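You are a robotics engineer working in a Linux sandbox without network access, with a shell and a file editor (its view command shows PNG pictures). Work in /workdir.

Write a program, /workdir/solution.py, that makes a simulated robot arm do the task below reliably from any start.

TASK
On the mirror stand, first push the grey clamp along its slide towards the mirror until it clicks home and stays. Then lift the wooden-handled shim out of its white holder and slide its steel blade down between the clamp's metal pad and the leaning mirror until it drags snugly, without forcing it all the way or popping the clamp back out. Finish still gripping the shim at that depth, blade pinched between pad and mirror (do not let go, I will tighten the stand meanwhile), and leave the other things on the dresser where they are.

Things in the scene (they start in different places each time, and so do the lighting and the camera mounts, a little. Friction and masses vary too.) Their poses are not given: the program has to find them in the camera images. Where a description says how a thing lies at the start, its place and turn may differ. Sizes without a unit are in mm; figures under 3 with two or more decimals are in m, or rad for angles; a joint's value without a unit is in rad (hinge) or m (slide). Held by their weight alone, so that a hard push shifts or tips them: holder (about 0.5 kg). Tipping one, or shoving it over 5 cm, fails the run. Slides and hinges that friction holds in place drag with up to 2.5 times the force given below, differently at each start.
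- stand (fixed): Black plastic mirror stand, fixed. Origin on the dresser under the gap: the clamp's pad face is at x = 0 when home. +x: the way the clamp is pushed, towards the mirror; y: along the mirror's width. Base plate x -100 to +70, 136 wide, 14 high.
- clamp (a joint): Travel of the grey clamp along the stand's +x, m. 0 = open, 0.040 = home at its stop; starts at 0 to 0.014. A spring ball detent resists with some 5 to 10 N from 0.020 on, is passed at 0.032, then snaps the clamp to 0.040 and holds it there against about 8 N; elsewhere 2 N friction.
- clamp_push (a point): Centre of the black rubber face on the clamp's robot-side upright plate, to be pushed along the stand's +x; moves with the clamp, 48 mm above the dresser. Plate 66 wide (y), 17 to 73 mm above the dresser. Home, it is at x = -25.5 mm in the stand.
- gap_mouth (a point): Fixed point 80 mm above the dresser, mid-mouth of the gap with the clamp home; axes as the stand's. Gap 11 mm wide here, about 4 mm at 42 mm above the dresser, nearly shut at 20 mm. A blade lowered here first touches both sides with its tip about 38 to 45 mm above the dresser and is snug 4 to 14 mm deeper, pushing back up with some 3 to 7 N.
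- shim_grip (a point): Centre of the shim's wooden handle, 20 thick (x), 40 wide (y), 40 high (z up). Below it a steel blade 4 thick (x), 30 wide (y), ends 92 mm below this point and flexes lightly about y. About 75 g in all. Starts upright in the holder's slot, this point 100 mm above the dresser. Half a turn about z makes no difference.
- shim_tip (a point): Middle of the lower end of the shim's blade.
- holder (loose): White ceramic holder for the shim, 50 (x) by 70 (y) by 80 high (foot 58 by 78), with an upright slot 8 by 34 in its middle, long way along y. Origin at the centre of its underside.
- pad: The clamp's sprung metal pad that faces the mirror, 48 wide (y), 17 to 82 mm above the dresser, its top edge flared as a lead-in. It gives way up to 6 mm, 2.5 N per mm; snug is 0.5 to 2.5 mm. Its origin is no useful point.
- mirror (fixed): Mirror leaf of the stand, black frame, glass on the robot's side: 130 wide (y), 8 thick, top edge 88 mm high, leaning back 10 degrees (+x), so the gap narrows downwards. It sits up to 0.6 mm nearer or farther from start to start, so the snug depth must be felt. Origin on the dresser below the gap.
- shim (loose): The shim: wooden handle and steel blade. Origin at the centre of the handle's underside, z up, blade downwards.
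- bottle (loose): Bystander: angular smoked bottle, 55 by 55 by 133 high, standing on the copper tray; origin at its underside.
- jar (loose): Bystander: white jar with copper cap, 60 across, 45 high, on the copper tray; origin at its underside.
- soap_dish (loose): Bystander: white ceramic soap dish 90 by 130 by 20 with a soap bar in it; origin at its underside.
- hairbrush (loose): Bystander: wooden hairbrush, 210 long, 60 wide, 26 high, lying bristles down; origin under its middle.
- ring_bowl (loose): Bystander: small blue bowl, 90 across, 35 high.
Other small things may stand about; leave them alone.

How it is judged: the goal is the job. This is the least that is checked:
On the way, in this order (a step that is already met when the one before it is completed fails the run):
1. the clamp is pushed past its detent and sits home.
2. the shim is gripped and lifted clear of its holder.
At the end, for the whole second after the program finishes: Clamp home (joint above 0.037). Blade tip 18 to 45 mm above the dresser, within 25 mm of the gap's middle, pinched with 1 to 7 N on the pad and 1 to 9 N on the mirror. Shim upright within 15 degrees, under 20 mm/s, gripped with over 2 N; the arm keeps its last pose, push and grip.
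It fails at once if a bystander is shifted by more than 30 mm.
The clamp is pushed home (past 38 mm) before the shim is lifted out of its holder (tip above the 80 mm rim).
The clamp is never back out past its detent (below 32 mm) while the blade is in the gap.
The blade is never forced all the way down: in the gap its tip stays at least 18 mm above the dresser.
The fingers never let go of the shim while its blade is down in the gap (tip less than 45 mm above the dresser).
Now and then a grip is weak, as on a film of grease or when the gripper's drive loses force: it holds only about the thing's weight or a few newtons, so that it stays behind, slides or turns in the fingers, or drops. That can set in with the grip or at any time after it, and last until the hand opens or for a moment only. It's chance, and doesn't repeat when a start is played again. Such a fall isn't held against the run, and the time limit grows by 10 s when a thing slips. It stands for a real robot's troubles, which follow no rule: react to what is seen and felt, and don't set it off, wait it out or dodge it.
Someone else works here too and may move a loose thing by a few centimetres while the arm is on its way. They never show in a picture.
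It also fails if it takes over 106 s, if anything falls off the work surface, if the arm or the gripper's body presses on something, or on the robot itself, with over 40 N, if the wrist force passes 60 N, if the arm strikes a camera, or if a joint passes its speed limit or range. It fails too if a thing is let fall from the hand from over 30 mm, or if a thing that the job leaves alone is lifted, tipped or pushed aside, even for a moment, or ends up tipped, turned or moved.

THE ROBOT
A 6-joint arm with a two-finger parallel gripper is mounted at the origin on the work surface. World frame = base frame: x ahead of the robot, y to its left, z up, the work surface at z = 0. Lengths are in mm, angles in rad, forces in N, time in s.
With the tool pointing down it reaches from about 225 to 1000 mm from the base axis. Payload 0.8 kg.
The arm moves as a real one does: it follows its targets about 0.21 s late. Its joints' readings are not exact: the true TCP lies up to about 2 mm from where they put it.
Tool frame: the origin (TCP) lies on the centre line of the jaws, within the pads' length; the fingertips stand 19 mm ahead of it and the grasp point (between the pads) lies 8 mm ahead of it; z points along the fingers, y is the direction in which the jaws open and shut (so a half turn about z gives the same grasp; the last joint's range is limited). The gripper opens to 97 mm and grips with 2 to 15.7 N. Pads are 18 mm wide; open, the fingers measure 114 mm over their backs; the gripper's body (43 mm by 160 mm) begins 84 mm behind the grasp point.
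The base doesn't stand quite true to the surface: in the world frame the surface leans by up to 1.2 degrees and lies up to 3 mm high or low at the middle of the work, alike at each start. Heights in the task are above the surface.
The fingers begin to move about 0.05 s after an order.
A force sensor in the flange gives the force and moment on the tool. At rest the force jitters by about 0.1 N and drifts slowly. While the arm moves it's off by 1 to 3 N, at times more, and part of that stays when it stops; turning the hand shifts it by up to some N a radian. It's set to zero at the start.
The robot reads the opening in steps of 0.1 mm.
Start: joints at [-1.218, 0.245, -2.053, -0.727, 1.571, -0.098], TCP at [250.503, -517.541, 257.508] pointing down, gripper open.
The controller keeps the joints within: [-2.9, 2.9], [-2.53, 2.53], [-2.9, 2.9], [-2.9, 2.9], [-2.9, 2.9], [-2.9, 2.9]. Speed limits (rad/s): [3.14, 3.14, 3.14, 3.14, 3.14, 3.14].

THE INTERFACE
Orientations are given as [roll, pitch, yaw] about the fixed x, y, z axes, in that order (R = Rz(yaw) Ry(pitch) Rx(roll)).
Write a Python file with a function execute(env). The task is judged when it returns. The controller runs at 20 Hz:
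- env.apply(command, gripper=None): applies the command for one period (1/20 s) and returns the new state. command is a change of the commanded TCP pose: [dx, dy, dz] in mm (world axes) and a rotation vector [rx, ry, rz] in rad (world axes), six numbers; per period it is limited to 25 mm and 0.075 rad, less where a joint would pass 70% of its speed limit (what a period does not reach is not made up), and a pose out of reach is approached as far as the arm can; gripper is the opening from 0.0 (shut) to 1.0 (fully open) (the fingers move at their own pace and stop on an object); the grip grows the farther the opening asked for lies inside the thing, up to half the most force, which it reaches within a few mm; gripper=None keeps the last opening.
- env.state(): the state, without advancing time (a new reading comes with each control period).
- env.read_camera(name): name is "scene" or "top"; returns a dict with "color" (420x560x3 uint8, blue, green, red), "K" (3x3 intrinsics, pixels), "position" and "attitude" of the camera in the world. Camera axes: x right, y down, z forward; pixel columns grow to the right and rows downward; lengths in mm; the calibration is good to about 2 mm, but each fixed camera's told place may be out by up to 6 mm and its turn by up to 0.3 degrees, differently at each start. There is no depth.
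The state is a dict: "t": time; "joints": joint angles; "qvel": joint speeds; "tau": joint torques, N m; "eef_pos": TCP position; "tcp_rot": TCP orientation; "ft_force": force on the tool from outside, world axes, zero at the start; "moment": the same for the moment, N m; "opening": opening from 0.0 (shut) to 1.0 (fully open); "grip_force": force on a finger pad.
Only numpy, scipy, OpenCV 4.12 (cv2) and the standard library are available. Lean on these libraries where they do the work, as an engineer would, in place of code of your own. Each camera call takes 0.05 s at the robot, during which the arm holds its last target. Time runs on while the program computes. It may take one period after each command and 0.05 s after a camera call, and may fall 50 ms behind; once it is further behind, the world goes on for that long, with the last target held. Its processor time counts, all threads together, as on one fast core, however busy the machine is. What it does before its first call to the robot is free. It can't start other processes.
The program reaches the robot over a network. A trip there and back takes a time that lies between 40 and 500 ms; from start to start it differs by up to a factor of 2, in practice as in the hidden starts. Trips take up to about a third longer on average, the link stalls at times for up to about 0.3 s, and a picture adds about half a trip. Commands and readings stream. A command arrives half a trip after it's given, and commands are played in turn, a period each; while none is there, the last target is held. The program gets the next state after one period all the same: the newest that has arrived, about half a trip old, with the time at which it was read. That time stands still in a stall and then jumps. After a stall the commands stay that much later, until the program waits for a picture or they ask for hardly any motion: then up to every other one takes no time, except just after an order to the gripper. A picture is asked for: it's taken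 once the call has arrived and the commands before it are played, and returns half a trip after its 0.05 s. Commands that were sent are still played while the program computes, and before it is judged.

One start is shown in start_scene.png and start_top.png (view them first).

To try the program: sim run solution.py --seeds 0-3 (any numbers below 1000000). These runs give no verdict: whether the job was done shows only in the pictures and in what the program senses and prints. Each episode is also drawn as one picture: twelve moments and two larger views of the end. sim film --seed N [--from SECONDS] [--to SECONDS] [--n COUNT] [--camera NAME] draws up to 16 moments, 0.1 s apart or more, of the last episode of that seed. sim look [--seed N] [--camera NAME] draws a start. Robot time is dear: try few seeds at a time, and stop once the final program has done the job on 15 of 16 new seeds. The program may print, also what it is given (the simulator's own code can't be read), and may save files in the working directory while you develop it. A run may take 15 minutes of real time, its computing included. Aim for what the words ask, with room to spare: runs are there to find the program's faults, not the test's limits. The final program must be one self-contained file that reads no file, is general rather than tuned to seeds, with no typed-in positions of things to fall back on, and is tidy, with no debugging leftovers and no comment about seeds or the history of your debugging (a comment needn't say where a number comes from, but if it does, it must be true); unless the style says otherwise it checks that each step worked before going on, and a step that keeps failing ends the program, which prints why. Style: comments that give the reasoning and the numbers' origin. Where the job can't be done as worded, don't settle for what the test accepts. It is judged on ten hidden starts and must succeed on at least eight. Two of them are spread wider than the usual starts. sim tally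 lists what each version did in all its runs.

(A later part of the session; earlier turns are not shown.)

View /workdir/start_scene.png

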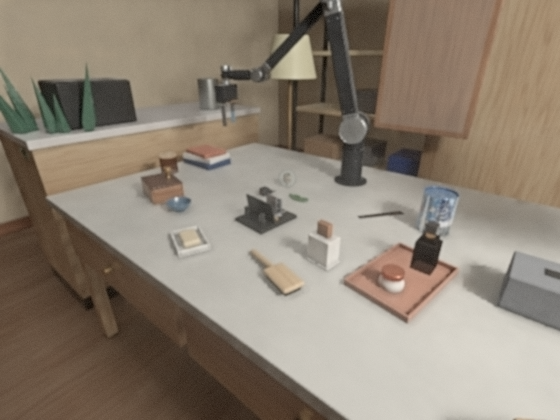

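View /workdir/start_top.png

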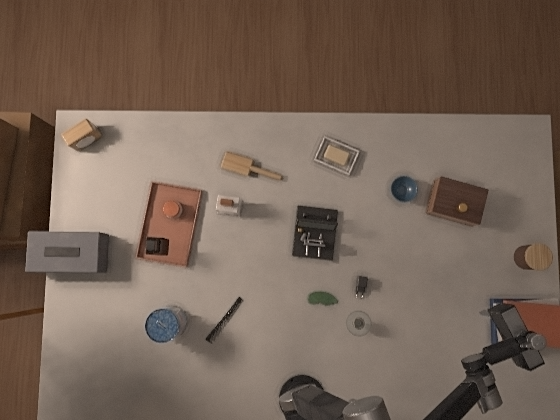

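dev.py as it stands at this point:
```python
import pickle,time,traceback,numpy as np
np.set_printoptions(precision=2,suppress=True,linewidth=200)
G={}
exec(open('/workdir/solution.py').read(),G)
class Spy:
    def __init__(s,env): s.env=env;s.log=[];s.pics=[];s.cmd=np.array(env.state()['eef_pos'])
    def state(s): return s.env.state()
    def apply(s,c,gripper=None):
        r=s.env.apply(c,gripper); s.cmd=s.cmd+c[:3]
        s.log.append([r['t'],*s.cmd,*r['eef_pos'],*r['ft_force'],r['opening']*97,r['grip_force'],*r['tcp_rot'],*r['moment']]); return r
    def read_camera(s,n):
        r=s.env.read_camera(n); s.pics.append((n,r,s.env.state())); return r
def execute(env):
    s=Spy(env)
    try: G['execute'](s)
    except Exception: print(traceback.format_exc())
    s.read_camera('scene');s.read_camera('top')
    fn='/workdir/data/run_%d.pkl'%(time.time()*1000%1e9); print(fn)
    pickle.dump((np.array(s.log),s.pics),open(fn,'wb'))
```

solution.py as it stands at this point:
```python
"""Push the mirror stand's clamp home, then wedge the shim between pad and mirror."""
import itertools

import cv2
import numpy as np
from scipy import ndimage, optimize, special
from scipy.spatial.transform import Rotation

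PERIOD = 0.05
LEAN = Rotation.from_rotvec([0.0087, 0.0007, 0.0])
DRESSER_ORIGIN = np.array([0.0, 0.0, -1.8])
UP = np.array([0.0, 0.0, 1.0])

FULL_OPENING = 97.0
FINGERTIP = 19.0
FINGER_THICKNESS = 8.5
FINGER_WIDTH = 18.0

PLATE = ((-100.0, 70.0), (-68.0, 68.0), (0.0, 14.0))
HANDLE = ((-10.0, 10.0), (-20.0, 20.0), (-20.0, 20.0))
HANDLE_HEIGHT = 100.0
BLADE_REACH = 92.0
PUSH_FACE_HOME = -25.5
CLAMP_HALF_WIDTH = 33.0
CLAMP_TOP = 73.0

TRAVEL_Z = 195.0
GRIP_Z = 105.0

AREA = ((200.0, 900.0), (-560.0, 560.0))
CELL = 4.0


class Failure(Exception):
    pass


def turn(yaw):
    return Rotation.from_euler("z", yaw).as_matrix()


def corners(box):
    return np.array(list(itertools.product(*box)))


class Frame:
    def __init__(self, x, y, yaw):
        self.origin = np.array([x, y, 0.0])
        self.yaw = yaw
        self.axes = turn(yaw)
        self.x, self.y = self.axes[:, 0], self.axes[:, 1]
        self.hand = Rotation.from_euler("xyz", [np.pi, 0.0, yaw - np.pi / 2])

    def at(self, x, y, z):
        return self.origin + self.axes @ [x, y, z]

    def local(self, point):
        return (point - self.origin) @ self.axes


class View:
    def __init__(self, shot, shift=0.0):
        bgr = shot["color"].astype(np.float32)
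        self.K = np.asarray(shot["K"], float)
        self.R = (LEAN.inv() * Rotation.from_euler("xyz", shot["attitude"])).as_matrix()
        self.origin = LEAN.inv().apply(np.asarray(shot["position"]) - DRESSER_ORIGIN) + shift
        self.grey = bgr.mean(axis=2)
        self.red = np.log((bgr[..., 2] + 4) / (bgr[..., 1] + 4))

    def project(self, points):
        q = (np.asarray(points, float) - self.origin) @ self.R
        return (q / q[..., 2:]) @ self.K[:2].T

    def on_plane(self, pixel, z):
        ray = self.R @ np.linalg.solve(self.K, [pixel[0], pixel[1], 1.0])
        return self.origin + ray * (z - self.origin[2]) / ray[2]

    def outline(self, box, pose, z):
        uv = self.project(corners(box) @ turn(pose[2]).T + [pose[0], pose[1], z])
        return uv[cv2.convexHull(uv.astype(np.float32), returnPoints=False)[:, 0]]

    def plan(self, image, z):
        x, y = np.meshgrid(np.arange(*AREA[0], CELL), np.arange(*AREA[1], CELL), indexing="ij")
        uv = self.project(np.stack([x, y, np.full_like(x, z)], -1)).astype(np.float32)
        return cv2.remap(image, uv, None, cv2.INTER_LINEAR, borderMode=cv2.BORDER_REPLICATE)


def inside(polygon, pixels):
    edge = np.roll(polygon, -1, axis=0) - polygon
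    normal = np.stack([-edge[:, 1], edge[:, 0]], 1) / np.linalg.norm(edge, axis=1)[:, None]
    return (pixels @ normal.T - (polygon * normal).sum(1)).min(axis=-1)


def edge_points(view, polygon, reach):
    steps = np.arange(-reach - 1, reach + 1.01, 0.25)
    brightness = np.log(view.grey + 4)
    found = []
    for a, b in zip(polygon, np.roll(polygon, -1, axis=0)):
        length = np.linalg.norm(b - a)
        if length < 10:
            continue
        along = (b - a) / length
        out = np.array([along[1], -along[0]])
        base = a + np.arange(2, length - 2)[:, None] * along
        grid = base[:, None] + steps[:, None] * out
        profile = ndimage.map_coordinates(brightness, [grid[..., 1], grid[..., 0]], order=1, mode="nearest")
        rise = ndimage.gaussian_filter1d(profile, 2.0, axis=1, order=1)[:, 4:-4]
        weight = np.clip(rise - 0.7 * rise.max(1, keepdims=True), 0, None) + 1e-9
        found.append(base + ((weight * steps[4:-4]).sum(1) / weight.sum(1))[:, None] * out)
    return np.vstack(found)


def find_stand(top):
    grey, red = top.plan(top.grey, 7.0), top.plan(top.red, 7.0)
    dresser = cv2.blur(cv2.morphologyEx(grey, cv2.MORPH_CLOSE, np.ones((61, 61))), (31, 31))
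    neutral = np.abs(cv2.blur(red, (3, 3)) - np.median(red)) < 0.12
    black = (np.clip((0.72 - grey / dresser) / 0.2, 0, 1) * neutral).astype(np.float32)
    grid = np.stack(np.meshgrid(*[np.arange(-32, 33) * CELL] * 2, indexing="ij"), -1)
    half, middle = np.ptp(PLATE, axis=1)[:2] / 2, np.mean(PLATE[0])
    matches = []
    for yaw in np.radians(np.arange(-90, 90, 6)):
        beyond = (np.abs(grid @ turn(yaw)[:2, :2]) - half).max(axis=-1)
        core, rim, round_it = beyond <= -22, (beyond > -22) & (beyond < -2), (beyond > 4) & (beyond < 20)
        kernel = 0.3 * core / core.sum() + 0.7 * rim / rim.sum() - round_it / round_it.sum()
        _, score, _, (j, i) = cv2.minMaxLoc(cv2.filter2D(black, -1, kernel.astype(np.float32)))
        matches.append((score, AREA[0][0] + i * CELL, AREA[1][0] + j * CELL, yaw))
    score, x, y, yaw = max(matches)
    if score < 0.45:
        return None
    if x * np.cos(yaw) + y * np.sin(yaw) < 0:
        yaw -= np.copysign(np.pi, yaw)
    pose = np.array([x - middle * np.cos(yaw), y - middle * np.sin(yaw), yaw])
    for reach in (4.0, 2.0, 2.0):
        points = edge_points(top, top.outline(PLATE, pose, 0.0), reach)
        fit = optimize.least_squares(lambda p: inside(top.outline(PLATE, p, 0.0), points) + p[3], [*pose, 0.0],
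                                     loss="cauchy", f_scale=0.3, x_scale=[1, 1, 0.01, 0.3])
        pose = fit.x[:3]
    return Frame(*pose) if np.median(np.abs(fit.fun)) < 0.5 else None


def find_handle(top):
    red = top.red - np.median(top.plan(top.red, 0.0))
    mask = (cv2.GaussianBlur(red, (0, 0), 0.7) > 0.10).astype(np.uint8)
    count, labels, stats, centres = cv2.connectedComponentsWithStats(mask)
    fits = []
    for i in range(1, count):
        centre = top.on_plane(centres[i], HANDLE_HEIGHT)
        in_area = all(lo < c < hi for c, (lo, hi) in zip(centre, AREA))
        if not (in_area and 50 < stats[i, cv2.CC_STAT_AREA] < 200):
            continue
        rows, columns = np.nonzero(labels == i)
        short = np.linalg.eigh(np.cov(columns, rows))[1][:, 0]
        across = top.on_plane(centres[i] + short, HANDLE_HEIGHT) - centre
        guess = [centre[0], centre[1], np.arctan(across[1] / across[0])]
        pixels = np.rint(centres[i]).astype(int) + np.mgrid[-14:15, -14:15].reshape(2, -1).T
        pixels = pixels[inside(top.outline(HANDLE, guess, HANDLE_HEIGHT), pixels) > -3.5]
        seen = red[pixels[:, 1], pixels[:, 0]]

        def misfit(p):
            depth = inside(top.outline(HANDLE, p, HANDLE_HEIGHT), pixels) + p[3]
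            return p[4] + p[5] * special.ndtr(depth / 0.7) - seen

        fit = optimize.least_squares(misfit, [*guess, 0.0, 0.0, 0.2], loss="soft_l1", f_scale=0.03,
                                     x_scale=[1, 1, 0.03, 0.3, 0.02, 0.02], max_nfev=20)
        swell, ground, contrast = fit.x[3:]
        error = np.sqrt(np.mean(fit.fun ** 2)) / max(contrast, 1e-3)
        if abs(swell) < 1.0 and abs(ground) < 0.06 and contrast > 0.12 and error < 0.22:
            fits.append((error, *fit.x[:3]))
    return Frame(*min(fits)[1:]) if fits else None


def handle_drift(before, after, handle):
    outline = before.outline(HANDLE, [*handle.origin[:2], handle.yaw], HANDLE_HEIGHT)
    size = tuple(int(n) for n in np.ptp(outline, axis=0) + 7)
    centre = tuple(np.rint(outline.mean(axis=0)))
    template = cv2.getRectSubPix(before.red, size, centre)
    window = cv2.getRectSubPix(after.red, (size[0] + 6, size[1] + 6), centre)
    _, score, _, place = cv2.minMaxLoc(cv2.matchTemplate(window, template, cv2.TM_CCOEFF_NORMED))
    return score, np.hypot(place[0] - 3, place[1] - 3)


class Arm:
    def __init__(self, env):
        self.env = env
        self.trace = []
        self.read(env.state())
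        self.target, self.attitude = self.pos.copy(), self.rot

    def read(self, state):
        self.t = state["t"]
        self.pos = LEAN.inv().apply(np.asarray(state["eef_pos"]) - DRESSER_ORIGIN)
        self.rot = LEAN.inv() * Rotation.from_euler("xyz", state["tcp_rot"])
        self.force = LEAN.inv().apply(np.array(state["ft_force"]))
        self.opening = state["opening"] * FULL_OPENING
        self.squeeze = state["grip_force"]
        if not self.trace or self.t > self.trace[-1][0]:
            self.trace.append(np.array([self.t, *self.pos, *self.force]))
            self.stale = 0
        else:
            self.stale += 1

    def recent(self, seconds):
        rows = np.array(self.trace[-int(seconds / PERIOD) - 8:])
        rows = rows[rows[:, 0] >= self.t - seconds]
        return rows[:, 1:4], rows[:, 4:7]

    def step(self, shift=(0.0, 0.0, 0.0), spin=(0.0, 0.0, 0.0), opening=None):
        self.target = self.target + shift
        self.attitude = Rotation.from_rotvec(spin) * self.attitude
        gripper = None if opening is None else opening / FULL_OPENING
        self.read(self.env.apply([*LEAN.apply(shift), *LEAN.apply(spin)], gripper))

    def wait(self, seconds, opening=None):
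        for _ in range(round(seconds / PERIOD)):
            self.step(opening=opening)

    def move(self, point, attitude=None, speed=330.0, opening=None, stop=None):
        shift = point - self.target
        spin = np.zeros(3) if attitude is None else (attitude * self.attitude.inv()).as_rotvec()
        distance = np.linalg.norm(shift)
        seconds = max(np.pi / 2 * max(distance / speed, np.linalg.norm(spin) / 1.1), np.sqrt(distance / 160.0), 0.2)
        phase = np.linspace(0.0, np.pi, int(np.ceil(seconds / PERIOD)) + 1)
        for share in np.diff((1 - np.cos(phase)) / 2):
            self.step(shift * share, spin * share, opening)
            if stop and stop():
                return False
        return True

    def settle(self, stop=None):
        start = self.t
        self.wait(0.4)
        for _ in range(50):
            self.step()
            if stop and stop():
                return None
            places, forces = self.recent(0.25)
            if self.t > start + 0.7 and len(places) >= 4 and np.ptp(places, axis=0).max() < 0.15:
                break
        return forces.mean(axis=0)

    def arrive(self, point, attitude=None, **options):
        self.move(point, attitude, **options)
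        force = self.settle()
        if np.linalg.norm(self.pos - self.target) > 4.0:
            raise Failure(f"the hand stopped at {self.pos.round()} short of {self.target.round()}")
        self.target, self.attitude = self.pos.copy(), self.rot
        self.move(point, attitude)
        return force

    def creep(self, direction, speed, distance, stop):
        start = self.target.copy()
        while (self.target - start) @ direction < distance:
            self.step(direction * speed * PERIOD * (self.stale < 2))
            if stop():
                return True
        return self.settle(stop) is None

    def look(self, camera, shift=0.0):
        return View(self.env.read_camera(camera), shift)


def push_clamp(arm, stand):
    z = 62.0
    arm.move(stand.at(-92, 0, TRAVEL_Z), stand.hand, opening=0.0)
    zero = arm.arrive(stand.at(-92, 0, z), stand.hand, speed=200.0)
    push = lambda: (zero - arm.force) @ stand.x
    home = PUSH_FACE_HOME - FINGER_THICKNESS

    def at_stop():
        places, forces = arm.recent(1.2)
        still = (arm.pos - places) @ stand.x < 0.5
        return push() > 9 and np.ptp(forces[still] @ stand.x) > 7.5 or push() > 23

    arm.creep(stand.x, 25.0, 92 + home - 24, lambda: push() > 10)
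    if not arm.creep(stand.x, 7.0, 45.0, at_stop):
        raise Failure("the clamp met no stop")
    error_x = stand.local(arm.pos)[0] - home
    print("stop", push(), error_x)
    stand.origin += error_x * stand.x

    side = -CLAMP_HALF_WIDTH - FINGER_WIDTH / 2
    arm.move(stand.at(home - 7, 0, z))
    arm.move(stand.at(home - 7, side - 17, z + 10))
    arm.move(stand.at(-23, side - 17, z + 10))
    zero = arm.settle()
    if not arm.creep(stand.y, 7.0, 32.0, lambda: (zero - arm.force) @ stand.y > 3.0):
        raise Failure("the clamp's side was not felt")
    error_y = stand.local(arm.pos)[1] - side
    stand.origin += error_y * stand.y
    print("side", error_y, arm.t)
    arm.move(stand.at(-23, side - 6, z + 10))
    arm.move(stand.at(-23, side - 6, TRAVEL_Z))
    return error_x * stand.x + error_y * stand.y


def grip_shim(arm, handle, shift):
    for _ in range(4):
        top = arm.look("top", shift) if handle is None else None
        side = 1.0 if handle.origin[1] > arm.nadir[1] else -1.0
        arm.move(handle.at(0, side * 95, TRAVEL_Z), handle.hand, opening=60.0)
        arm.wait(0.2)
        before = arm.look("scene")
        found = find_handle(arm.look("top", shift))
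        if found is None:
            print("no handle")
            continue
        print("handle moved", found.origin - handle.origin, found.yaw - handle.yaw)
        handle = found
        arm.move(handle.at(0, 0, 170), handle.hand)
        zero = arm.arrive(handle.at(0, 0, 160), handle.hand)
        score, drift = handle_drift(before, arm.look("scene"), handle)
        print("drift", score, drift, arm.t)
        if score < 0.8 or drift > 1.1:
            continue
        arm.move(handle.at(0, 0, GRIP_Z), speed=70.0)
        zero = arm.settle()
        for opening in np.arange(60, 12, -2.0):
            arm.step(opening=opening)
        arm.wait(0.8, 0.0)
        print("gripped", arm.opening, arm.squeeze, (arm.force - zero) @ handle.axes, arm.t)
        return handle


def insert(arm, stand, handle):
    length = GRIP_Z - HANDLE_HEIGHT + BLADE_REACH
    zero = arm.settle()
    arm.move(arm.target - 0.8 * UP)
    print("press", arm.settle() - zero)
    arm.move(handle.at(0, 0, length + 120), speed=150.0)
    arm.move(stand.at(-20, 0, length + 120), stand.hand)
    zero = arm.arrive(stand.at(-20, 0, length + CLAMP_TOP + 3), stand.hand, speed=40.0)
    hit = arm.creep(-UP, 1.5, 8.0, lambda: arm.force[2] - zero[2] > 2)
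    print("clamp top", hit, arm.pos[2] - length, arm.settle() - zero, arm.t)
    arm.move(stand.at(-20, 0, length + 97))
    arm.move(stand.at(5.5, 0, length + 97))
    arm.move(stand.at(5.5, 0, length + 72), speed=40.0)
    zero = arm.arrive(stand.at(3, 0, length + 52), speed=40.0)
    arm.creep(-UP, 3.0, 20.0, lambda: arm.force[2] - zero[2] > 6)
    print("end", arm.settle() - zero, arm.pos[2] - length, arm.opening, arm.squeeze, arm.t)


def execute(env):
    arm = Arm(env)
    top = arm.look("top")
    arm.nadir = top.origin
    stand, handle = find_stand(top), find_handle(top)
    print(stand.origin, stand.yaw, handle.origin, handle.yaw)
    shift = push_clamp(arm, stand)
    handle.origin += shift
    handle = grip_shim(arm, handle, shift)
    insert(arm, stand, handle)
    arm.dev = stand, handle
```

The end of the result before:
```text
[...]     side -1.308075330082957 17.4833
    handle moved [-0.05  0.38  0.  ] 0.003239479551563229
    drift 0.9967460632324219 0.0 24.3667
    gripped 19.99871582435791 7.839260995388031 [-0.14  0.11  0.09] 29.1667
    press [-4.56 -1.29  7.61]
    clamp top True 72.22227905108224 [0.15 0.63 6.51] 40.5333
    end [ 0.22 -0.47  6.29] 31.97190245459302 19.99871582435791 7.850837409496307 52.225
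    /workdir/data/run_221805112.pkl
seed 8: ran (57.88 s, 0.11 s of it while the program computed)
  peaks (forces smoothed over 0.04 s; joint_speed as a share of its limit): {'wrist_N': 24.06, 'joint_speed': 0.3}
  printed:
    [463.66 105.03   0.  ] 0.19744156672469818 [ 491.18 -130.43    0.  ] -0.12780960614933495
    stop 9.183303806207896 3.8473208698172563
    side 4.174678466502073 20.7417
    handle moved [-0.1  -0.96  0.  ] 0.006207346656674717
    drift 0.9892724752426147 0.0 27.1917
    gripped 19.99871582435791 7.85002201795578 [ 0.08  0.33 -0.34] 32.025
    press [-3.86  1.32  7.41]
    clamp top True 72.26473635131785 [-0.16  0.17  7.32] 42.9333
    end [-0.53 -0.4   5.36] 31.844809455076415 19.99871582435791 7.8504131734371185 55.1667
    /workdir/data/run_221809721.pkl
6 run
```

```bash
cd /workdir; python3 - <<'E'
import pickle,numpy as np
np.set_printoptions(precision=1,suppress=True)
for fn in ('221805112','221765830','221678279'):
    L,_=pickle.load(open(f'data/run_{fn}.pkl','rb'));f=np.linalg.norm(L[:,7:10],axis=1)
    from scipy.signal import find_peaks
    for i in find_peaks(f,height=12,distance=25)[0]: print(fn,L[i,0].round(1),L[i,7:10])
E
cat > solution.py <<'E'
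"""Push the mirror stand's clamp home, then wedge the shim between pad and mirror.

The top camera finds the stand and the shim's handle, but its told pose can put them some
15 mm off, and the gap's mouth leaves the blade 3.5 mm a side. So the fingers feel for the
clamp's stop and side, which fixes the stand and gives the camera's offset for the handle.
The snug depth comes from the height at which the wedge starts to push back.

Lengths are in mm, forces in N. Positions are in the dresser's frame: z = 0 on its surface.
"""
import itertools

import cv2
import numpy as np
from scipy import ndimage, optimize, special
from scipy.spatial.transform import Rotation

PERIOD = 0.05
UP = np.array([0.0, 0.0, 1.0])

# The surface as the robot's base sees it, alike at each start: a plane fitted to 18 fingertip
# touches spread over the dresser (none was more than 0.1 mm off it).
LEAN = Rotation.from_rotvec([0.00877, 0.00054, 0.0])
DRESSER_ORIGIN = np.array([0.0, 0.0, -1.91])

# Gripper, from its data: 114 over the fingers' backs when 97 open.
FULL_OPENING = 97.0
FINGER_THICKNESS = 8.5
FINGER_WIDTH = 18.0

# Stand and shim, from the task's description. Boxes are x, y and z ranges.
PLATE = ((-100.0, 70.0), (-68.0, 68.0), (0.0, 14.0))
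HANDLE = ((-10.0, 10.0), (-20.0, 20.0), (-20.0, 20.0))
HANDLE_THICKNESS = 20.0
HANDLE_IN_HOLDER = 100.0   # height of the handle's centre
BLADE_REACH = 92.0         # from the handle's centre to the blade's tip
PUSH_FACE_HOME = -25.5
CLAMP_HALF_WIDTH = 33.0
CLAMP_TOP = 73.0
CLAMP_TOP_X = -20.0        # middle of the clamp's upright plate when home, read off top pictures
FIRST_TOUCH = (38.0, 45.0)  # tip heights at which the wedge begins
SNUG_DEPTH = 9.0           # middle of 4 to 14: 9 tan(10 deg) * 2.5 N/mm = 4 N on the pad

CAMERA_DOUBT = 17.0        # 6 of place, 0.3 deg over 1.65 m, 2 of calibration
TRAVEL_Z = 195.0           # TCP height that keeps the fingertips 40 above the bottle
CARRY_TIP = 140.0          # the blade clears the bottle, and the mirror even after a slip
GRIP_ABOVE_CENTRE = 5.0    # TCP over the handle's centre: fingertips 6 clear of the holder

AREA = ((200.0, 900.0), (-560.0, 560.0))  # x and y ranges searched in the top picture
CELL = 4.0                 # grid of that search, about one pixel


class Failure(Exception):
    """A step cannot be done; the message says why."""


class Dropped(Exception):
    """The fingers have shut on nothing while they should hold the shim."""


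# ---------------------------------------------------------------------------- geometry

def turn(yaw):
    return Rotation.from_euler("z", yaw).as_matrix()


class Frame:
    """An upright frame: a point and a turn about z."""

    def __init__(self, x, y, yaw, z=0.0):
        self.origin = np.array([x, y, z])
        self.yaw = yaw
        self.axes = turn(yaw)
        self.x, self.y = self.axes[:, 0], self.axes[:, 1]
        # Fingers down, jaws shutting along this frame's x.
        self.hand = Rotation.from_euler("xyz", [np.pi, 0.0, yaw - np.pi / 2])

    def at(self, x, y, z):
        return self.origin + self.axes @ [x, y, z]

    def local(self, point):
        return (point - self.origin) @ self.axes

    def corners(self, box):
        return self.origin + np.array(list(itertools.product(*box))) @ self.axes.T


def inside(polygon, pixels):
    """How far each pixel lies inside a convex outline (negative outside)."""
    edge = np.roll(polygon, -1, axis=0) - polygon
    normal = np.stack([-edge[:, 1], edge[:, 0]], 1) / np.linalg.norm(edge, axis=1)[:, None]
    return (pixels @ normal.T - (polygon * normal).sum(1)).min(axis=-1)


# ------------------------------------------------------------------------------ vision

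class View:
    """One picture with its camera's pose, the latter corrected by `shift`."""

    def __init__(self, shot, shift=0.0):
        bgr = shot["color"].astype(np.float32)
        self.K = np.asarray(shot["K"], float)
        self.R = (LEAN.inv() * Rotation.from_euler("xyz", shot["attitude"])).as_matrix()
        self.origin = LEAN.inv().apply(np.asarray(shot["position"]) - DRESSER_ORIGIN) + shift
        self.grey = bgr.mean(axis=2)
        # A colour ratio hardly changes with shadow. The wood lies about 0.2 above the dresser.
        self.red = np.log((bgr[..., 2] + 4) / (bgr[..., 1] + 4))

    def project(self, points):
        q = (np.asarray(points, float) - self.origin) @ self.R
        return (q / q[..., 2:]) @ self.K[:2].T

    def on_plane(self, pixel, z):
        ray = self.R @ np.linalg.solve(self.K, [pixel[0], pixel[1], 1.0])
        return self.origin + ray * (z - self.origin[2]) / ray[2]

    def outline(self, box, frame):
        uv = self.project(frame.corners(box))
        return uv[cv2.convexHull(uv.astype(np.float32), returnPoints=False)[:, 0]]

    def plan(self, image, z):
        """The image resampled on the level grid over AREA at height z."""
        x, y = np.meshgrid(np.arange(*AREA[0], CELL), np.arange(*AREA[1], CELL), indexing="ij")
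        uv = self.project(np.stack([x, y, np.full_like(x, z)], -1)).astype(np.float32)
        return cv2.remap(image, uv, None, cv2.INTER_LINEAR, borderMode=cv2.BORDER_REPLICATE)


def edge_points(view, polygon, reach):
    """Sub-pixel dark-to-light edges within `reach` pixels of an outline's long sides."""
    steps = np.arange(-reach - 1, reach + 1.01, 0.25)
    brightness = np.log(view.grey + 4)
    found = []
    for a, b in zip(polygon, np.roll(polygon, -1, axis=0)):
        length = np.linalg.norm(b - a)
        if length < 10:
            continue
        along = (b - a) / length
        out = np.array([along[1], -along[0]])
        base = a + np.arange(2, length - 2)[:, None] * along
        grid = base[:, None] + steps[:, None] * out
        profile = ndimage.map_coordinates(brightness, [grid[..., 1], grid[..., 0]], order=1)
        rise = ndimage.gaussian_filter1d(profile, 2.0, axis=1, order=1)[:, 4:-4]
        weight = np.clip(rise - 0.7 * rise.max(1, keepdims=True), 0, None) + 1e-9
        found.append(base + ((weight * steps[4:-4]).sum(1) / weight.sum(1))[:, None] * out)
    return np.vstack(found)


def find_stand(top):
    """The stand's frame, or None: a dark, colourless rectangle of the base plate's size."""
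    grey, red = top.plan(top.grey, 7.0), top.plan(top.red, 7.0)
    # Closing over 61 cells (244 mm) wipes out dark things and leaves the dresser's brightness.
    dresser = cv2.blur(cv2.morphologyEx(grey, cv2.MORPH_CLOSE, np.ones((61, 61))), (31, 31))
    colourless = np.abs(cv2.blur(red, (3, 3)) - np.median(red)) < 0.12
    black = (np.clip((0.72 - grey / dresser) / 0.2, 0, 1) * colourless).astype(np.float32)

    # Matched filter. The core counts less than the rim, since the clamp and glass are lighter.
    grid = np.stack(np.meshgrid(*[np.arange(-32, 33) * CELL] * 2, indexing="ij"), -1)
    half, middle = np.ptp(PLATE, axis=1)[:2] / 2, np.mean(PLATE[0])
    matches = []
    for yaw in np.radians(np.arange(-90, 90, 6)):
        beyond = (np.abs(grid @ turn(yaw)[:2, :2]) - half).max(axis=-1)
        core, rim = beyond <= -22, (beyond > -22) & (beyond < -2)
        around = (beyond > 4) & (beyond < 20)
        kernel = 0.3 * core / core.sum() + 0.7 * rim / rim.sum() - around / around.sum()
        _, score, _, (j, i) = cv2.minMaxLoc(cv2.filter2D(black, -1, kernel.astype(np.float32)))
        matches.append((score, AREA[0][0] + i * CELL, AREA[1][0] + j * CELL, yaw))
    score, x, y, yaw = max(matches)
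    if score < 0.45:  # the stand scores 0.8 to 0.9
        return None
    if x * np.cos(yaw) + y * np.sin(yaw) < 0:  # the clamp is on the robot's side
        yaw -= np.copysign(np.pi, yaw)

    # Fit the plate's outline to the edges; the fourth unknown absorbs the swell from blur.
    pose = np.array([x - middle * np.cos(yaw), y - middle * np.sin(yaw), yaw])
    for reach in (4.0, 2.0, 2.0):
        points = edge_points(top, top.outline(PLATE, Frame(*pose)), reach)
        fit = optimize.least_squares(
            lambda p: inside(top.outline(PLATE, Frame(*p[:3])), points) + p[3], [*pose, 0.0],
            loss="cauchy", f_scale=0.3, x_scale=[1, 1, 0.01, 0.3])
        pose = fit.x[:3]
    return Frame(*pose) if np.median(np.abs(fit.fun)) < 0.5 else None


def find_handle(top, box, height):
    """The frame of a lone wood-coloured `box` centred at `height`, or None."""
    red = top.red - np.median(top.plan(top.red, 0.0))
    mask = (cv2.GaussianBlur(red, (0, 0), 0.7) > 0.10).astype(np.uint8)
    count, labels, stats, centres = cv2.connectedComponentsWithStats(mask)
    fits = []
    for i in range(1, count):
        centre = top.on_plane(centres[i], height)
        if not all(lo < c < hi for c, (lo, hi) in zip(centre, AREA)):
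            continue
        expected = cv2.contourArea(top.outline(box, Frame(*centre[:2], 0.0, height)).astype(np.float32))
        if not 0.5 < stats[i, cv2.CC_STAT_AREA] / expected < 1.8:
            continue
        rows, columns = np.nonzero(labels == i)
        short_axis = np.linalg.eigh(np.cov(columns, rows))[1][:, 0]
        across = top.on_plane(centres[i] + short_axis, height) - centre
        guess = [centre[0], centre[1], np.arctan(across[1] / across[0])]
        pixels = np.rint(centres[i]).astype(int) + np.mgrid[-14:15, -14:15].reshape(2, -1).T
        pixels = pixels[inside(top.outline(box, Frame(*guess, height)), pixels) > -3.5]
        seen = red[pixels[:, 1], pixels[:, 0]]

        def misfit(p):
            depth = inside(top.outline(box, Frame(*p[:3], height)), pixels) + p[3]
            return p[4] + p[5] * special.ndtr(depth / 0.7) - seen  # edges blur by 0.7 pixel

        fit = optimize.least_squares(misfit, [*guess, 0.0, 0.0, 0.2], loss="soft_l1", f_scale=0.03,
                                     x_scale=[1, 1, 0.03, 0.3, 0.02, 0.02], max_nfev=20)
        swell, ground, contrast = fit.x[3:]
        error = np.sqrt(np.mean(fit.fun ** 2)) / max(contrast, 1e-3)
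        # The handle fits with under 0.6 pixel of swell and an error of about 0.1.
        if abs(swell) < 1.0 and abs(ground) < 0.06 and contrast > 0.12 and error < 0.22:
            fits.append((error, *fit.x[:3]))
    return Frame(*min(fits)[1:], height) if fits else None


def handle_stayed(before, after, handle):
    """Whether two scene pictures show the handle within a pixel (3 to 4 mm) of the same place."""
    outline = before.outline(HANDLE, handle)
    size = tuple(int(n) for n in np.ptp(outline, axis=0) + 7)
    centre = tuple(np.rint(outline.mean(axis=0)))
    template = cv2.getRectSubPix(before.red, size, centre)
    window = cv2.getRectSubPix(after.red, (size[0] + 10, size[1] + 10), centre)
    _, score, _, place = cv2.minMaxLoc(cv2.matchTemplate(window, template, cv2.TM_CCOEFF_NORMED))
    return score > 0.8 and np.hypot(place[0] - 5, place[1] - 5) <= 1.0


# --------------------------------------------------------------------------------- arm

class Arm:
    """Motion and sensing in the dresser's frame.

    A command shows in the readings some 0.55 s later, and the arm gives only about 13 N/mm
    upwards and 3 N/mm sideways (all measured). Speeds near contact are chosen so that the
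    travel during that delay is harmless. The force's offset wanders as the arm moves, so each
    touch is measured against a reading taken at rest just before it.
    """

    def __init__(self, env):
        self.env = env
        self.trace = []       # time, position and force of each new reading
        self.stale = 0        # periods since the last new reading
        self.holding = False
        self.read(env.state())
        self.target, self.attitude = self.pos.copy(), self.rot

    def read(self, state):
        self.t = state["t"]
        self.pos = LEAN.inv().apply(np.asarray(state["eef_pos"]) - DRESSER_ORIGIN)
        self.rot = LEAN.inv() * Rotation.from_euler("xyz", state["tcp_rot"])
        self.force = LEAN.inv().apply(np.array(state["ft_force"]))
        self.opening = state["opening"] * FULL_OPENING
        self.squeeze = state["grip_force"]
        self.stale += 1
        if not self.trace or self.t > self.trace[-1][0]:
            self.trace.append(np.array([self.t, *self.pos, *self.force]))
            self.stale = 0
        if self.holding and self.opening < HANDLE_THICKNESS - 5:
            self.holding = False
            raise Dropped

    def recent(self, seconds):
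        """Positions and forces read over the last `seconds`."""
        rows = np.array(self.trace[-int(seconds / PERIOD) - 8:])
        rows = rows[rows[:, 0] >= self.t - seconds]
        return rows[:, 1:4], rows[:, 4:7]

    def look(self, camera, shift=0.0):
        return View(self.env.read_camera(camera), shift)

    def step(self, shift=(0.0, 0.0, 0.0), spin=(0.0, 0.0, 0.0), opening=None):
        self.target = self.target + shift
        self.attitude = Rotation.from_rotvec(spin) * self.attitude
        gripper = None if opening is None else opening / FULL_OPENING
        self.read(self.env.apply([*LEAN.apply(shift), *LEAN.apply(spin)], gripper))

    def wait(self, seconds, until=lambda: False, opening=None):
        """Hold still; True as soon as `until` is."""
        for _ in range(round(seconds / PERIOD)):
            self.step(opening=opening)
            if until():
                return True
        return False

    def move(self, point, attitude=None, speed=330.0, opening=None):
        """Straight move, cosine profile: at most `speed`, 1.1 rad/s and 0.8 m/s^2."""
        shift = point - self.target
        spin = np.zeros(3) if attitude is None else (attitude * self.attitude.inv()).as_rotvec()
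        distance = np.linalg.norm(shift)
        seconds = max(np.pi / 2 * max(distance / speed, np.linalg.norm(spin) / 1.1),
                      np.pi * np.sqrt(distance / 1600.0), 2 * PERIOD)
        phase = np.linspace(0.0, np.pi, int(np.ceil(seconds / PERIOD)) + 1)
        for share in np.diff((1 - np.cos(phase)) / 2):
            self.step(shift * share, spin * share, opening)

    def settle(self):
        """Wait until the arm has caught up and stands still; returns the force at rest."""
        start = self.t

        def still():
            places, _ = self.recent(0.25)
            return self.t > start + 0.75 and len(places) >= 4 and np.ptp(places, axis=0).max() < 0.15

        self.wait(3.0, still)
        return self.recent(0.25)[1].mean(axis=0)

    def arrive(self, point, attitude=None, **options):
        """Move in free air and trim off what is left of the way; returns the force at rest."""
        self.move(point, attitude, **options)
        force = self.settle()
        if np.linalg.norm(self.pos - point) > 10.0:
            raise Failure(f"the hand stopped at {self.pos.round()} on its way to {point.round()}")
        self.target, self.attitude = self.pos.copy(), self.rot
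        self.move(point, attitude)
        return force

    def creep(self, direction, speed, distance, until, linger=0.8):
        """Advance until `until` is true (returns True) or `distance` is covered and played."""
        while distance > 1e-6:
            # While the link stalls nothing can be felt, so no more motion is queued.
            stride = min(speed * PERIOD, distance) if self.stale < 2 else 0.0
            distance -= stride
            self.step(direction * stride)
            if until():
                return True
        return self.wait(linger, until)

    def touch(self, direction, speed, distance, until, back=2.0, linger=0.8):
        """Creep to a contact and recoil `back` from it at once; returns its place, or None."""
        if not self.creep(direction, speed, distance, until, linger):
            return None
        contact = self.pos.copy()
        self.move(self.target - direction * ((self.target - contact) @ direction + back))
        return contact

    def resisted(self, zero, direction, limit):
        """A test for `limit` N against a motion along `direction`."""
        return lambda: (zero - self.force) @ direction > limit


# ------------------------------------------------------------------------------- clamp

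def push_clamp(arm, stand):
    """Push the clamp home with the shut fingers; returns how far the stand's x was off."""
    z = 62.0  # the fingertips, 19 lower, cover the rubber's centre and clear the rails
    home = PUSH_FACE_HOME - FINGER_THICKNESS
    start = home - 40.0 - CAMERA_DOUBT - 2.0  # just behind a fully open clamp
    arm.move(stand.at(start, 0, TRAVEL_Z), stand.hand, opening=0.0)
    zero = arm.arrive(stand.at(start, 0, z), stand.hand, speed=200.0)

    def at_stop():
        # Slide and detent take up to about 17 N but keep giving way; only at the stop does
        # the force climb by more than the slide's 5 N while the fingers stand still.
        places, forces = arm.recent(1.2)
        unmoved = (arm.pos - places) @ stand.x < 0.5
        push = (zero - arm.force) @ stand.x
        return push > 23.0 or (push > 9.0 and np.ptp(forces[unmoved] @ stand.x) > 7.5)

    # The quick part ends short of the detent's peak (8 before home) however wrong the camera is.
    quick = home - 8.0 - CAMERA_DOUBT - start
    arm.creep(stand.x, 25.0, quick, arm.resisted(zero, stand.x, 10.0), linger=0.0)
    for _ in range(3):
        stop = arm.touch(stand.x, 6.5, 2 * CAMERA_DOUBT + 16.0, at_stop, back=3.0)
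        if stop is None:
            break
        # Let go and touch again lightly: a clamp that is home has neither crept on nor come back.
        zero = arm.settle()
        again = arm.touch(stand.x, 4.0, 6.0, arm.resisted(zero, stand.x, 3.0), back=7.0)
        error = stand.local(stop)[0] - home
        if again is not None and abs((again - stop) @ stand.x) < 1.2 and abs(error) < CAMERA_DOUBT:
            return error
    raise Failure("the clamp did not come to rest at its home stop")


def feel_clamp_side(arm, stand):
    """Touch the edge of the clamp's plate; returns how far the stand's y was off."""
    z = 72.0
    side = -CLAMP_HALF_WIDTH - FINGER_WIDTH / 2  # the detent takes up the +y side
    start = side - CAMERA_DOUBT - 3.0
    arm.move(stand.at(stand.local(arm.target)[0], start, z))
    arm.move(stand.at(CLAMP_TOP_X - 3.0, start, z))
    zero = arm.settle()
    contact = arm.touch(stand.y, 6.0, 2 * CAMERA_DOUBT + 5.0, arm.resisted(zero, stand.y, 3.0), back=6.0)
    if contact is None:
        raise Failure("the side of the clamp is not where the camera saw it")
    return stand.local(contact)[1] - side


# -------------------------------------------------------------------------------- shim

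class ShimJob:
    """Fetches the shim and wedges it, going back a step whenever the grip gives way."""

    def __init__(self, arm, stand, camera_shift):
        self.arm, self.stand, self.camera_shift = arm, stand, camera_shift
        self.hand = stand.hand  # the attitude that holds the blade upright, square to the gap
        self.reach = None       # from the TCP to the blade's tip in that attitude

    def tip_at(self, x, z):
        return self.stand.at(x, 0, z) - self.reach

    def tip_height(self):
        return self.arm.pos[2] + self.reach[2]

    def rise(self):
        self.arm.move(np.array([*self.arm.target[:2], max(self.arm.target[2], TRAVEL_Z)]))

    def shut(self, thickness):
        """Shut the fingers fully; True if they have stopped on something of this thickness."""
        arm = self.arm
        arm.wait(1.5, lambda: arm.opening < thickness + 1.5, opening=0.0)
        arm.wait(0.2)
        return abs(arm.opening - thickness) < 2.0

    def survey(self, near):
        """Stand clear of the top camera's line to `near` and take both pictures."""
        arm = self.arm
        self.rise()
        # Parallax throws the arm outwards in the picture, so it waits on the outer side.
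        side = np.copysign(95.0, near.origin[1] - arm.nadir[1])
        arm.move(np.array([*near.at(0, side, 0)[:2], TRAVEL_Z]), near.hand, opening=60.0)
        arm.wait(0.2)
        # Scene first: whatever is moved after it, the check before the grip will notice.
        return arm.look("scene"), arm.look("top", self.camera_shift)

    def take_upright(self, handle, scene, seated):
        """Grip the upright handle and draw the blade out; False if it has to be sought again."""
        arm = self.arm
        # Fingertips 20 above the handle: the last look, in case someone has moved the holder.
        arm.move(handle.at(0, 0, 70.0), handle.hand)
        zero = arm.arrive(handle.at(0, 0, 60.0), handle.hand)
        if not handle_stayed(scene, arm.look("scene"), handle):
            print("the shim has been moved")
            return False
        blocked = arm.resisted(zero, -UP, 5.0)
        if arm.touch(-UP, 45.0, 60.0 - GRIP_ABOVE_CENTRE, blocked, back=10.0, linger=0.0) is not None:
            return False

        for _ in range(3):
            zero = arm.settle()
            # About 1.5 N at this height rocks the holder: shut gently, and give up on a
            # contact that comes more than 6 mm early.
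            for opening in np.arange(arm.opening, HANDLE_THICKNESS - 4.0, -2.0):
                arm.step(opening=opening)
                if arm.opening > 32.0 and abs((arm.force - zero) @ handle.x) > 1.2:
                    arm.wait(0.5, opening=60.0)
                    return False
            if not self.shut(HANDLE_THICKNESS):
                arm.wait(0.5, opening=60.0)
                return False
            if not seated:
                break
            # The handle sits on the holder, so a sound grip passes on a press, as it must in
            # the gap: 0.8 mm gives about 7 N. A weak one slides, and is taken afresh.
            arm.move(handle.at(0, 0, GRIP_ABOVE_CENTRE - 0.8))
            firm = arm.wait(1.2, arm.resisted(zero, -UP, 4.5))
            if firm:
                break
            print("weak grip in the holder", arm.force - zero, arm.squeeze)
            arm.wait(0.3, opening=40.0)
            arm.move(handle.at(0, 0, GRIP_ABOVE_CENTRE))
        else:
            arm.wait(0.3, opening=60.0)
            return False

        self.hand, self.reach = self.stand.hand, -(GRIP_ABOVE_CENTRE + BLADE_REACH) * UP
        arm.holding = True
        arm.move(np.array([*handle.origin[:2], CARRY_TIP]) - self.reach, speed=130.0)
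        return True

    def fetch(self, near):
        """Find the shim, grip it and bring it over the clamp."""
        for _ in range(5):
            scene, top = self.survey(near)
            handle = find_handle(top, HANDLE, HANDLE_IN_HOLDER)
            if handle is None:
                near = Frame(*near.at(-120, 0, 0)[:2], near.yaw)  # the arm may be hiding it
                continue
            in_gap = np.linalg.norm(self.stand.local(handle.origin)[:2]) < 35.0
            if in_gap:
                handle = find_handle(top, HANDLE, FIRST_TOUCH[0] + BLADE_REACH) or handle
            near = handle
            if self.take_upright(handle, scene, seated=not in_gap):
                self.arm.move(self.tip_at(CLAMP_TOP_X, CARRY_TIP), self.hand)
                return
        raise Failure("the shim could not be found and gripped")

    def regrip(self):
        """With the blade standing on the clamp, open the fingers a little and grip afresh.

        The fingers still cage the handle, and the blade's 30 mm edge keeps it up sideways.
        """
        arm = self.arm
        arm.wait(0.5, opening=HANDLE_THICKNESS + 7.0)
        self.reach = -(GRIP_ABOVE_CENTRE + BLADE_REACH) * UP
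        arm.move(self.tip_at(CLAMP_TOP_X, CLAMP_TOP), speed=60.0)
        arm.wait(0.3)
        self.shut(HANDLE_THICKNESS)
        arm.move(self.tip_at(CLAMP_TOP_X, CLAMP_TOP + 2.0))

    def gauge(self):
        """Press the blade on the clamp's top, to learn where its tip is and that the grip holds."""
        arm = self.arm
        # The handle can slide some 30 mm before it leaves the pads, so feel from that far up.
        zero = arm.arrive(self.tip_at(CLAMP_TOP_X, CLAMP_TOP + 32.0), self.hand)
        early = arm.touch(-UP, 18.0, 29.0, arm.resisted(zero, -UP, 3.5), back=2.0, linger=0.5)
        for _ in range(4):
            zero = arm.settle()
            # At 1.5 mm/s the press peaks near 7 N, more than the wedge will ask of the grip.
            felt = arm.creep(-UP, 1.5, 7.0 if early is None else 14.0, arm.resisted(zero, -UP, 2.0))
            firm = felt and arm.wait(0.9, arm.resisted(zero, -UP, 4.5)) and arm.squeeze > 4.0
            slid = self.tip_height() - CLAMP_TOP
            print("gauge", early is not None, felt, firm, slid, arm.force - zero, arm.squeeze, arm.t)
            if firm and abs(slid) < 5.0:
                self.reach = self.reach - (slid + 0.4) * UP
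                return
            self.regrip()
            early = None
        raise Failure("the grip on the shim stays too weak to push it in")

    def wedge(self):
        """Lower the blade into the gap to SNUG_DEPTH; True if it pushes back as it should."""
        arm = self.arm
        # Enter at mid-mouth, then follow the narrowing gap. Ending 2.5 mm to the mirror's side
        # of upright keeps the blade's flat off the pad, so that only its tip is pinched.
        arm.move(self.tip_at(CLAMP_TOP_X, 99.0))
        zero = arm.arrive(self.tip_at(5.5, 99.0))
        slope = self.tip_at(3.0, FIRST_TOUCH[1] + 7.0) - arm.target
        way = np.linalg.norm(slope)
        if arm.touch(slope / way, 16.0, way, arm.resisted(zero, -UP, 2.5), back=14.0, linger=0.5) is not None:
            print("early contact", self.tip_height())
            return False
        zero = arm.settle()
        first = len(arm.trace) - 5

        def pushes_back():
            return arm.recent(0.2)[1][:, 2].mean() - zero[2] > 2.2

        # At about 0.5 N/mm this stops some 7 mm into the wedge, the delay included.
        lowest = FIRST_TOUCH[0] - SNUG_DEPTH
        felt = arm.creep(-UP, 4.0, self.tip_height() - lowest, pushes_back)
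        force = arm.settle()
        knee, rate, base = self.fit_wedge(first)
        print("wedge", felt, knee, rate, base - zero[2], self.tip_height(), force - zero, arm.t)
        if not felt or knee > FIRST_TOUCH[1] + 3.0:
            return False
        goal = np.clip(knee, *FIRST_TOUCH) - SNUG_DEPTH
        if self.tip_height() > goal:
            arm.move(arm.target - (self.tip_height() - goal) * UP, speed=5.0)
            force = arm.settle()
        push = force[2] - base
        print(f"blade tip {self.tip_height():.1f} mm above the dresser, {knee - self.tip_height():.1f} mm "
              f"into the wedge, pushing back with {push:.1f} N; grip {arm.squeeze:.1f} N", self.fit_wedge(first))
        return push > 2.7 and arm.squeeze > 3.0

    def fit_wedge(self, first):
        """Fit force = base + rate * depth below the knee to the readings from `first` on."""
        rows = np.array(self.arm.trace[first:])
        # One force for each half millimetre, or the readings at rest would outweigh the rest.
        heights, index = np.unique(np.rint(2 * (rows[:, 3] + self.reach[2])) / 2, return_inverse=True)
        forces = np.bincount(index, rows[:, 6]) / np.bincount(index)
        fits = []
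        for knee in np.arange(heights[0] + 1.0, heights[-1], 0.25):
            design = np.column_stack([np.clip(knee - heights, 0, None), np.ones_like(heights)])
            solution = np.linalg.lstsq(design, forces, rcond=None)[0]
            fits.append((np.sum((design @ solution - forces) ** 2), knee, *solution))
        return min(fits)[1:]

    def withdraw(self):
        """Draw the blade out of the gap; False if the grip is too weak even for that."""
        arm = self.arm
        arm.settle()
        start = arm.target.copy()
        handle = Frame(*start[:2], self.stand.yaw, start[2] - GRIP_ABOVE_CENTRE)
        before = arm.look("scene")
        # 12 mm shows in the picture, and leaves the pads on the handle if it stays behind.
        arm.move(start + 12.0 * UP, speed=30.0)
        arm.wait(0.3)
        if handle_stayed(before, arm.look("scene"), handle):
            arm.move(start, speed=10.0)
            return False
        arm.move(self.tip_at(5.5, CLAMP_TOP + 45.0), speed=100.0)
        return True

    def run(self, handle):
        arm = self.arm
        for _ in range(4):
            try:
                if not arm.holding:
                    self.fetch(handle)
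                self.gauge()
                if self.wedge():
                    return
                print("the shim slid in the fingers on its way in")
                if not self.withdraw():
                    raise Failure("the grip is too weak to move the blade, and must not be opened in the gap")
            except Dropped:
                print("the shim has slipped out of the fingers", arm.t)
                handle = Frame(*arm.pos[:2], 0.0)
        raise Failure("the shim kept slipping")


def find_things(arm):
    for _ in range(3):
        top = arm.look("top")
        stand, handle = find_stand(top), find_handle(top, HANDLE, HANDLE_IN_HOLDER)
        if stand and handle:
            arm.nadir = top.origin
            return stand, handle
    raise Failure(f"the {'shim' if stand else 'stand'} is not to be seen")


def execute(env):
    arm = Arm(env)
    try:
        stand, handle = find_things(arm)
        seen = stand.origin.copy()
        stand.origin += push_clamp(arm, stand) * stand.x
        stand.origin += feel_clamp_side(arm, stand) * stand.y
        camera_shift = stand.origin - seen
        print(f"clamp home; the top camera was off by {camera_shift[:2].round(1)} mm")
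        ShimJob(arm, stand, camera_shift).run(handle)
        print("done: the shim is snug and held")
    except Failure as reason:
        print(f"stopped: {reason}")
E
sim run dev.py --seeds 9-14 | grep -v drawn | tee out.txt
```

```text
221805112 9.6 [-14.4  -0.1  11.2]
221805112 12.6 [-28.7   2.1  27.1]
221765830 11.0 [-16.4  -1.2   9.3]
221765830 13.2 [-22.1  -1.3  18.7]
221678279 10.0 [-17.9  -3.1  11.7]
221678279 12.2 [-20.3  -1.2  16.7]
221678279 16.0 [ 5.3 -9.8 -5.5]
seed 9: ran (57.17 s, 0.11 s of it while the program computed)
  peaks (forces smoothed over 0.04 s; joint_speed as a share of its limit): {'wrist_N': 22.66, 'joint_speed': 0.31}
  printed:
    clamp home; the top camera was off by [-5.1 -3.6] mm
    gauge False True True -0.7502623395506589 [-0.73  1.01  4.64] 7.849251329898834 41.9083
    wedge True 41.0 0.45008753857242034 -0.2146359409965739 33.57177926825409 [-0.16 -0.27  2.81] 53.6083
    blade tip 31.8 mm above the dresser, 9.2 mm into the wedge, pushing back with 4.9 N; grip 7.9 N (np.float64(40.75), np.float64(0.49428174832668065), np.float64(-1.0402123346070868))
    done: the shim is snug and held
    /workdir/data/run_222041239.pkl
seed 10: ran (74.08 s, 0.11 s of it while the program computed)
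  peaks (forces smoothed over 0.04 s; joint_speed as a share of its limit): {'wrist_N': 35.39, 'joint_speed': 0.34}
  printed:
    clamp home; the top camera was off by [ 1.5 -5.2] mm
    weak grip in the holder [-0.36  0.25  0.07] 1.80651118978858
    weak grip in the holder [ 0.21 -0.45 -1.15] 7.837372720241547
    gauge False True True -0.47444262953840166 [ 0.01 -1.17  5.02] 7.848251760005951 58.0333
    wedge True 39.75 0.4356736959976865 -0.2423492287055829 31.16339768670622 [ 0.55 -0.65  3.85] 70.4917
    blade tip 30.3 mm above the dresser, 9.5 mm into the wedge, pushing back with 4.2 N; grip 7.9 N (np.float64(39.75), np.float64(0.4392144242623571), np.float64(-0.26694873300755523))
    done: the shim is snug and held
    /workdir/data/run_222057216.pkl
seed 11: ran (63.35 s, 0.11 s of it while the program computed)
  peaks (forces smoothed over 0.04 s; joint_speed as a share of its limit): {'wrist_N': 27.88, 'joint_speed': 0.31}
  printed:
    clamp home; the top camera was off by [ 8.7 -0. ] mm
    gauge False True True -0.644518182795565 [0.04 0.94 5.02] 7.848115861415863 48.6833
    wedge True 42.75 0.403536112320806 -0.16329173298497923 33.74781873364424 [-0.23  0.25  3.52] 60.6833
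    blade tip 33.7 mm above the dresser, 9.0 mm into the wedge, pushing back with 3.7 N; grip 7.9 N (np.float64(42.75), np.float64(0.403536112320806), np.float64(-0.1833592701761478))
    done: the shim is snug and held
    /workdir/data/run_222045574.pkl
seed 12: ran (63.63 s, 0.11 s of it while the program computed)
  peaks (forces smoothed over 0.04 s; joint_speed as a share of its limit): {'wrist_N': 25.74, 'joint_speed': 0.34}
  printed:
    clamp home; the top camera was off by [ 2.6 -7.7] mm
    gauge False True True -0.7514314502055583 [-0.73 -0.06  4.91] 7.849967926740646 47.8417
    wedge True 38.75 0.490547178677588 0.2744089415047957 31.893880881581538 [-0.02 -0.29  3.79] 59.8833
    blade tip 29.6 mm above the dresser, 9.1 mm into the wedge, pushing back with 4.6 N; grip 7.9 N (np.float64(38.75), np.float64(0.47980896526194095), np.float64(-0.4165280883706361))
    done: the shim is snug and held
    /workdir/data/run_222047685.pkl
seed 13: ran (61.48 s, 0.11 s of it while the program computed)
  peaks (forces smoothed over 0.04 s; joint_speed as a share of its limit): {'wrist_N': 31.87, 'joint_speed': 0.37}
  printed:
    clamp home; the top camera was off by [-10.1  -7.5] mm
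    gauge False True True -0.799607220208884 [0.12 0.45 5.27] 7.624117434024811 44.5417
    wedge True 37.5 0.728603653276942 -0.1457301034098738 30.590524067869637 [ 0.18 -0.53  5.42] 57.3667
    blade tip 28.9 mm above the dresser, 8.6 mm into the wedge, pushing back with 6.5 N; grip 7.8 N (np.float64(37.25), np.float64(0.7806324967535844), np.float64(-0.6510526030314808))
    done: the shim is snug and held
    /workdir/data/run_222088736.pkl
seed 14: ran (77.48 s, 0.13 s of it while the program computed)
  peaks (forces smoothed over 0.04 s; joint_speed as a share of its limit): {'wrist_N': 21.89, 'joint_speed': 0.24}
  printed:
    clamp home; the top camera was off by [ 2.8 -5.1] mm
    weak grip in the holder [-1.41 -0.43  1.89] 7.8500112891197205
    weak grip in the holder [ 0.17 -0.04 -1.02] 7.832733392715454
    weak grip in the holder [ 0.71 -0.65 -0.37] 7.842093408107758
    gauge False True True -0.927334464166421 [-0.79  1.21  5.11] 7.847761362791061 62.0417
    wedge True 41.5 0.4493692736543378 0.1928832850813501 34.31303494933297 [0.4  0.1  3.63] 73.6583
    blade tip 32.4 mm above the dresser, 9.1 mm into the wedge, pushing back with 4.1 N; grip 7.9 N (np.float64(41.5), np.float64(0.46223507908799516), np.float64(-0.7023214384017411))
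    done: the shim is snug and held
    /workdir/data/run_222105841.pkl
6 run
```

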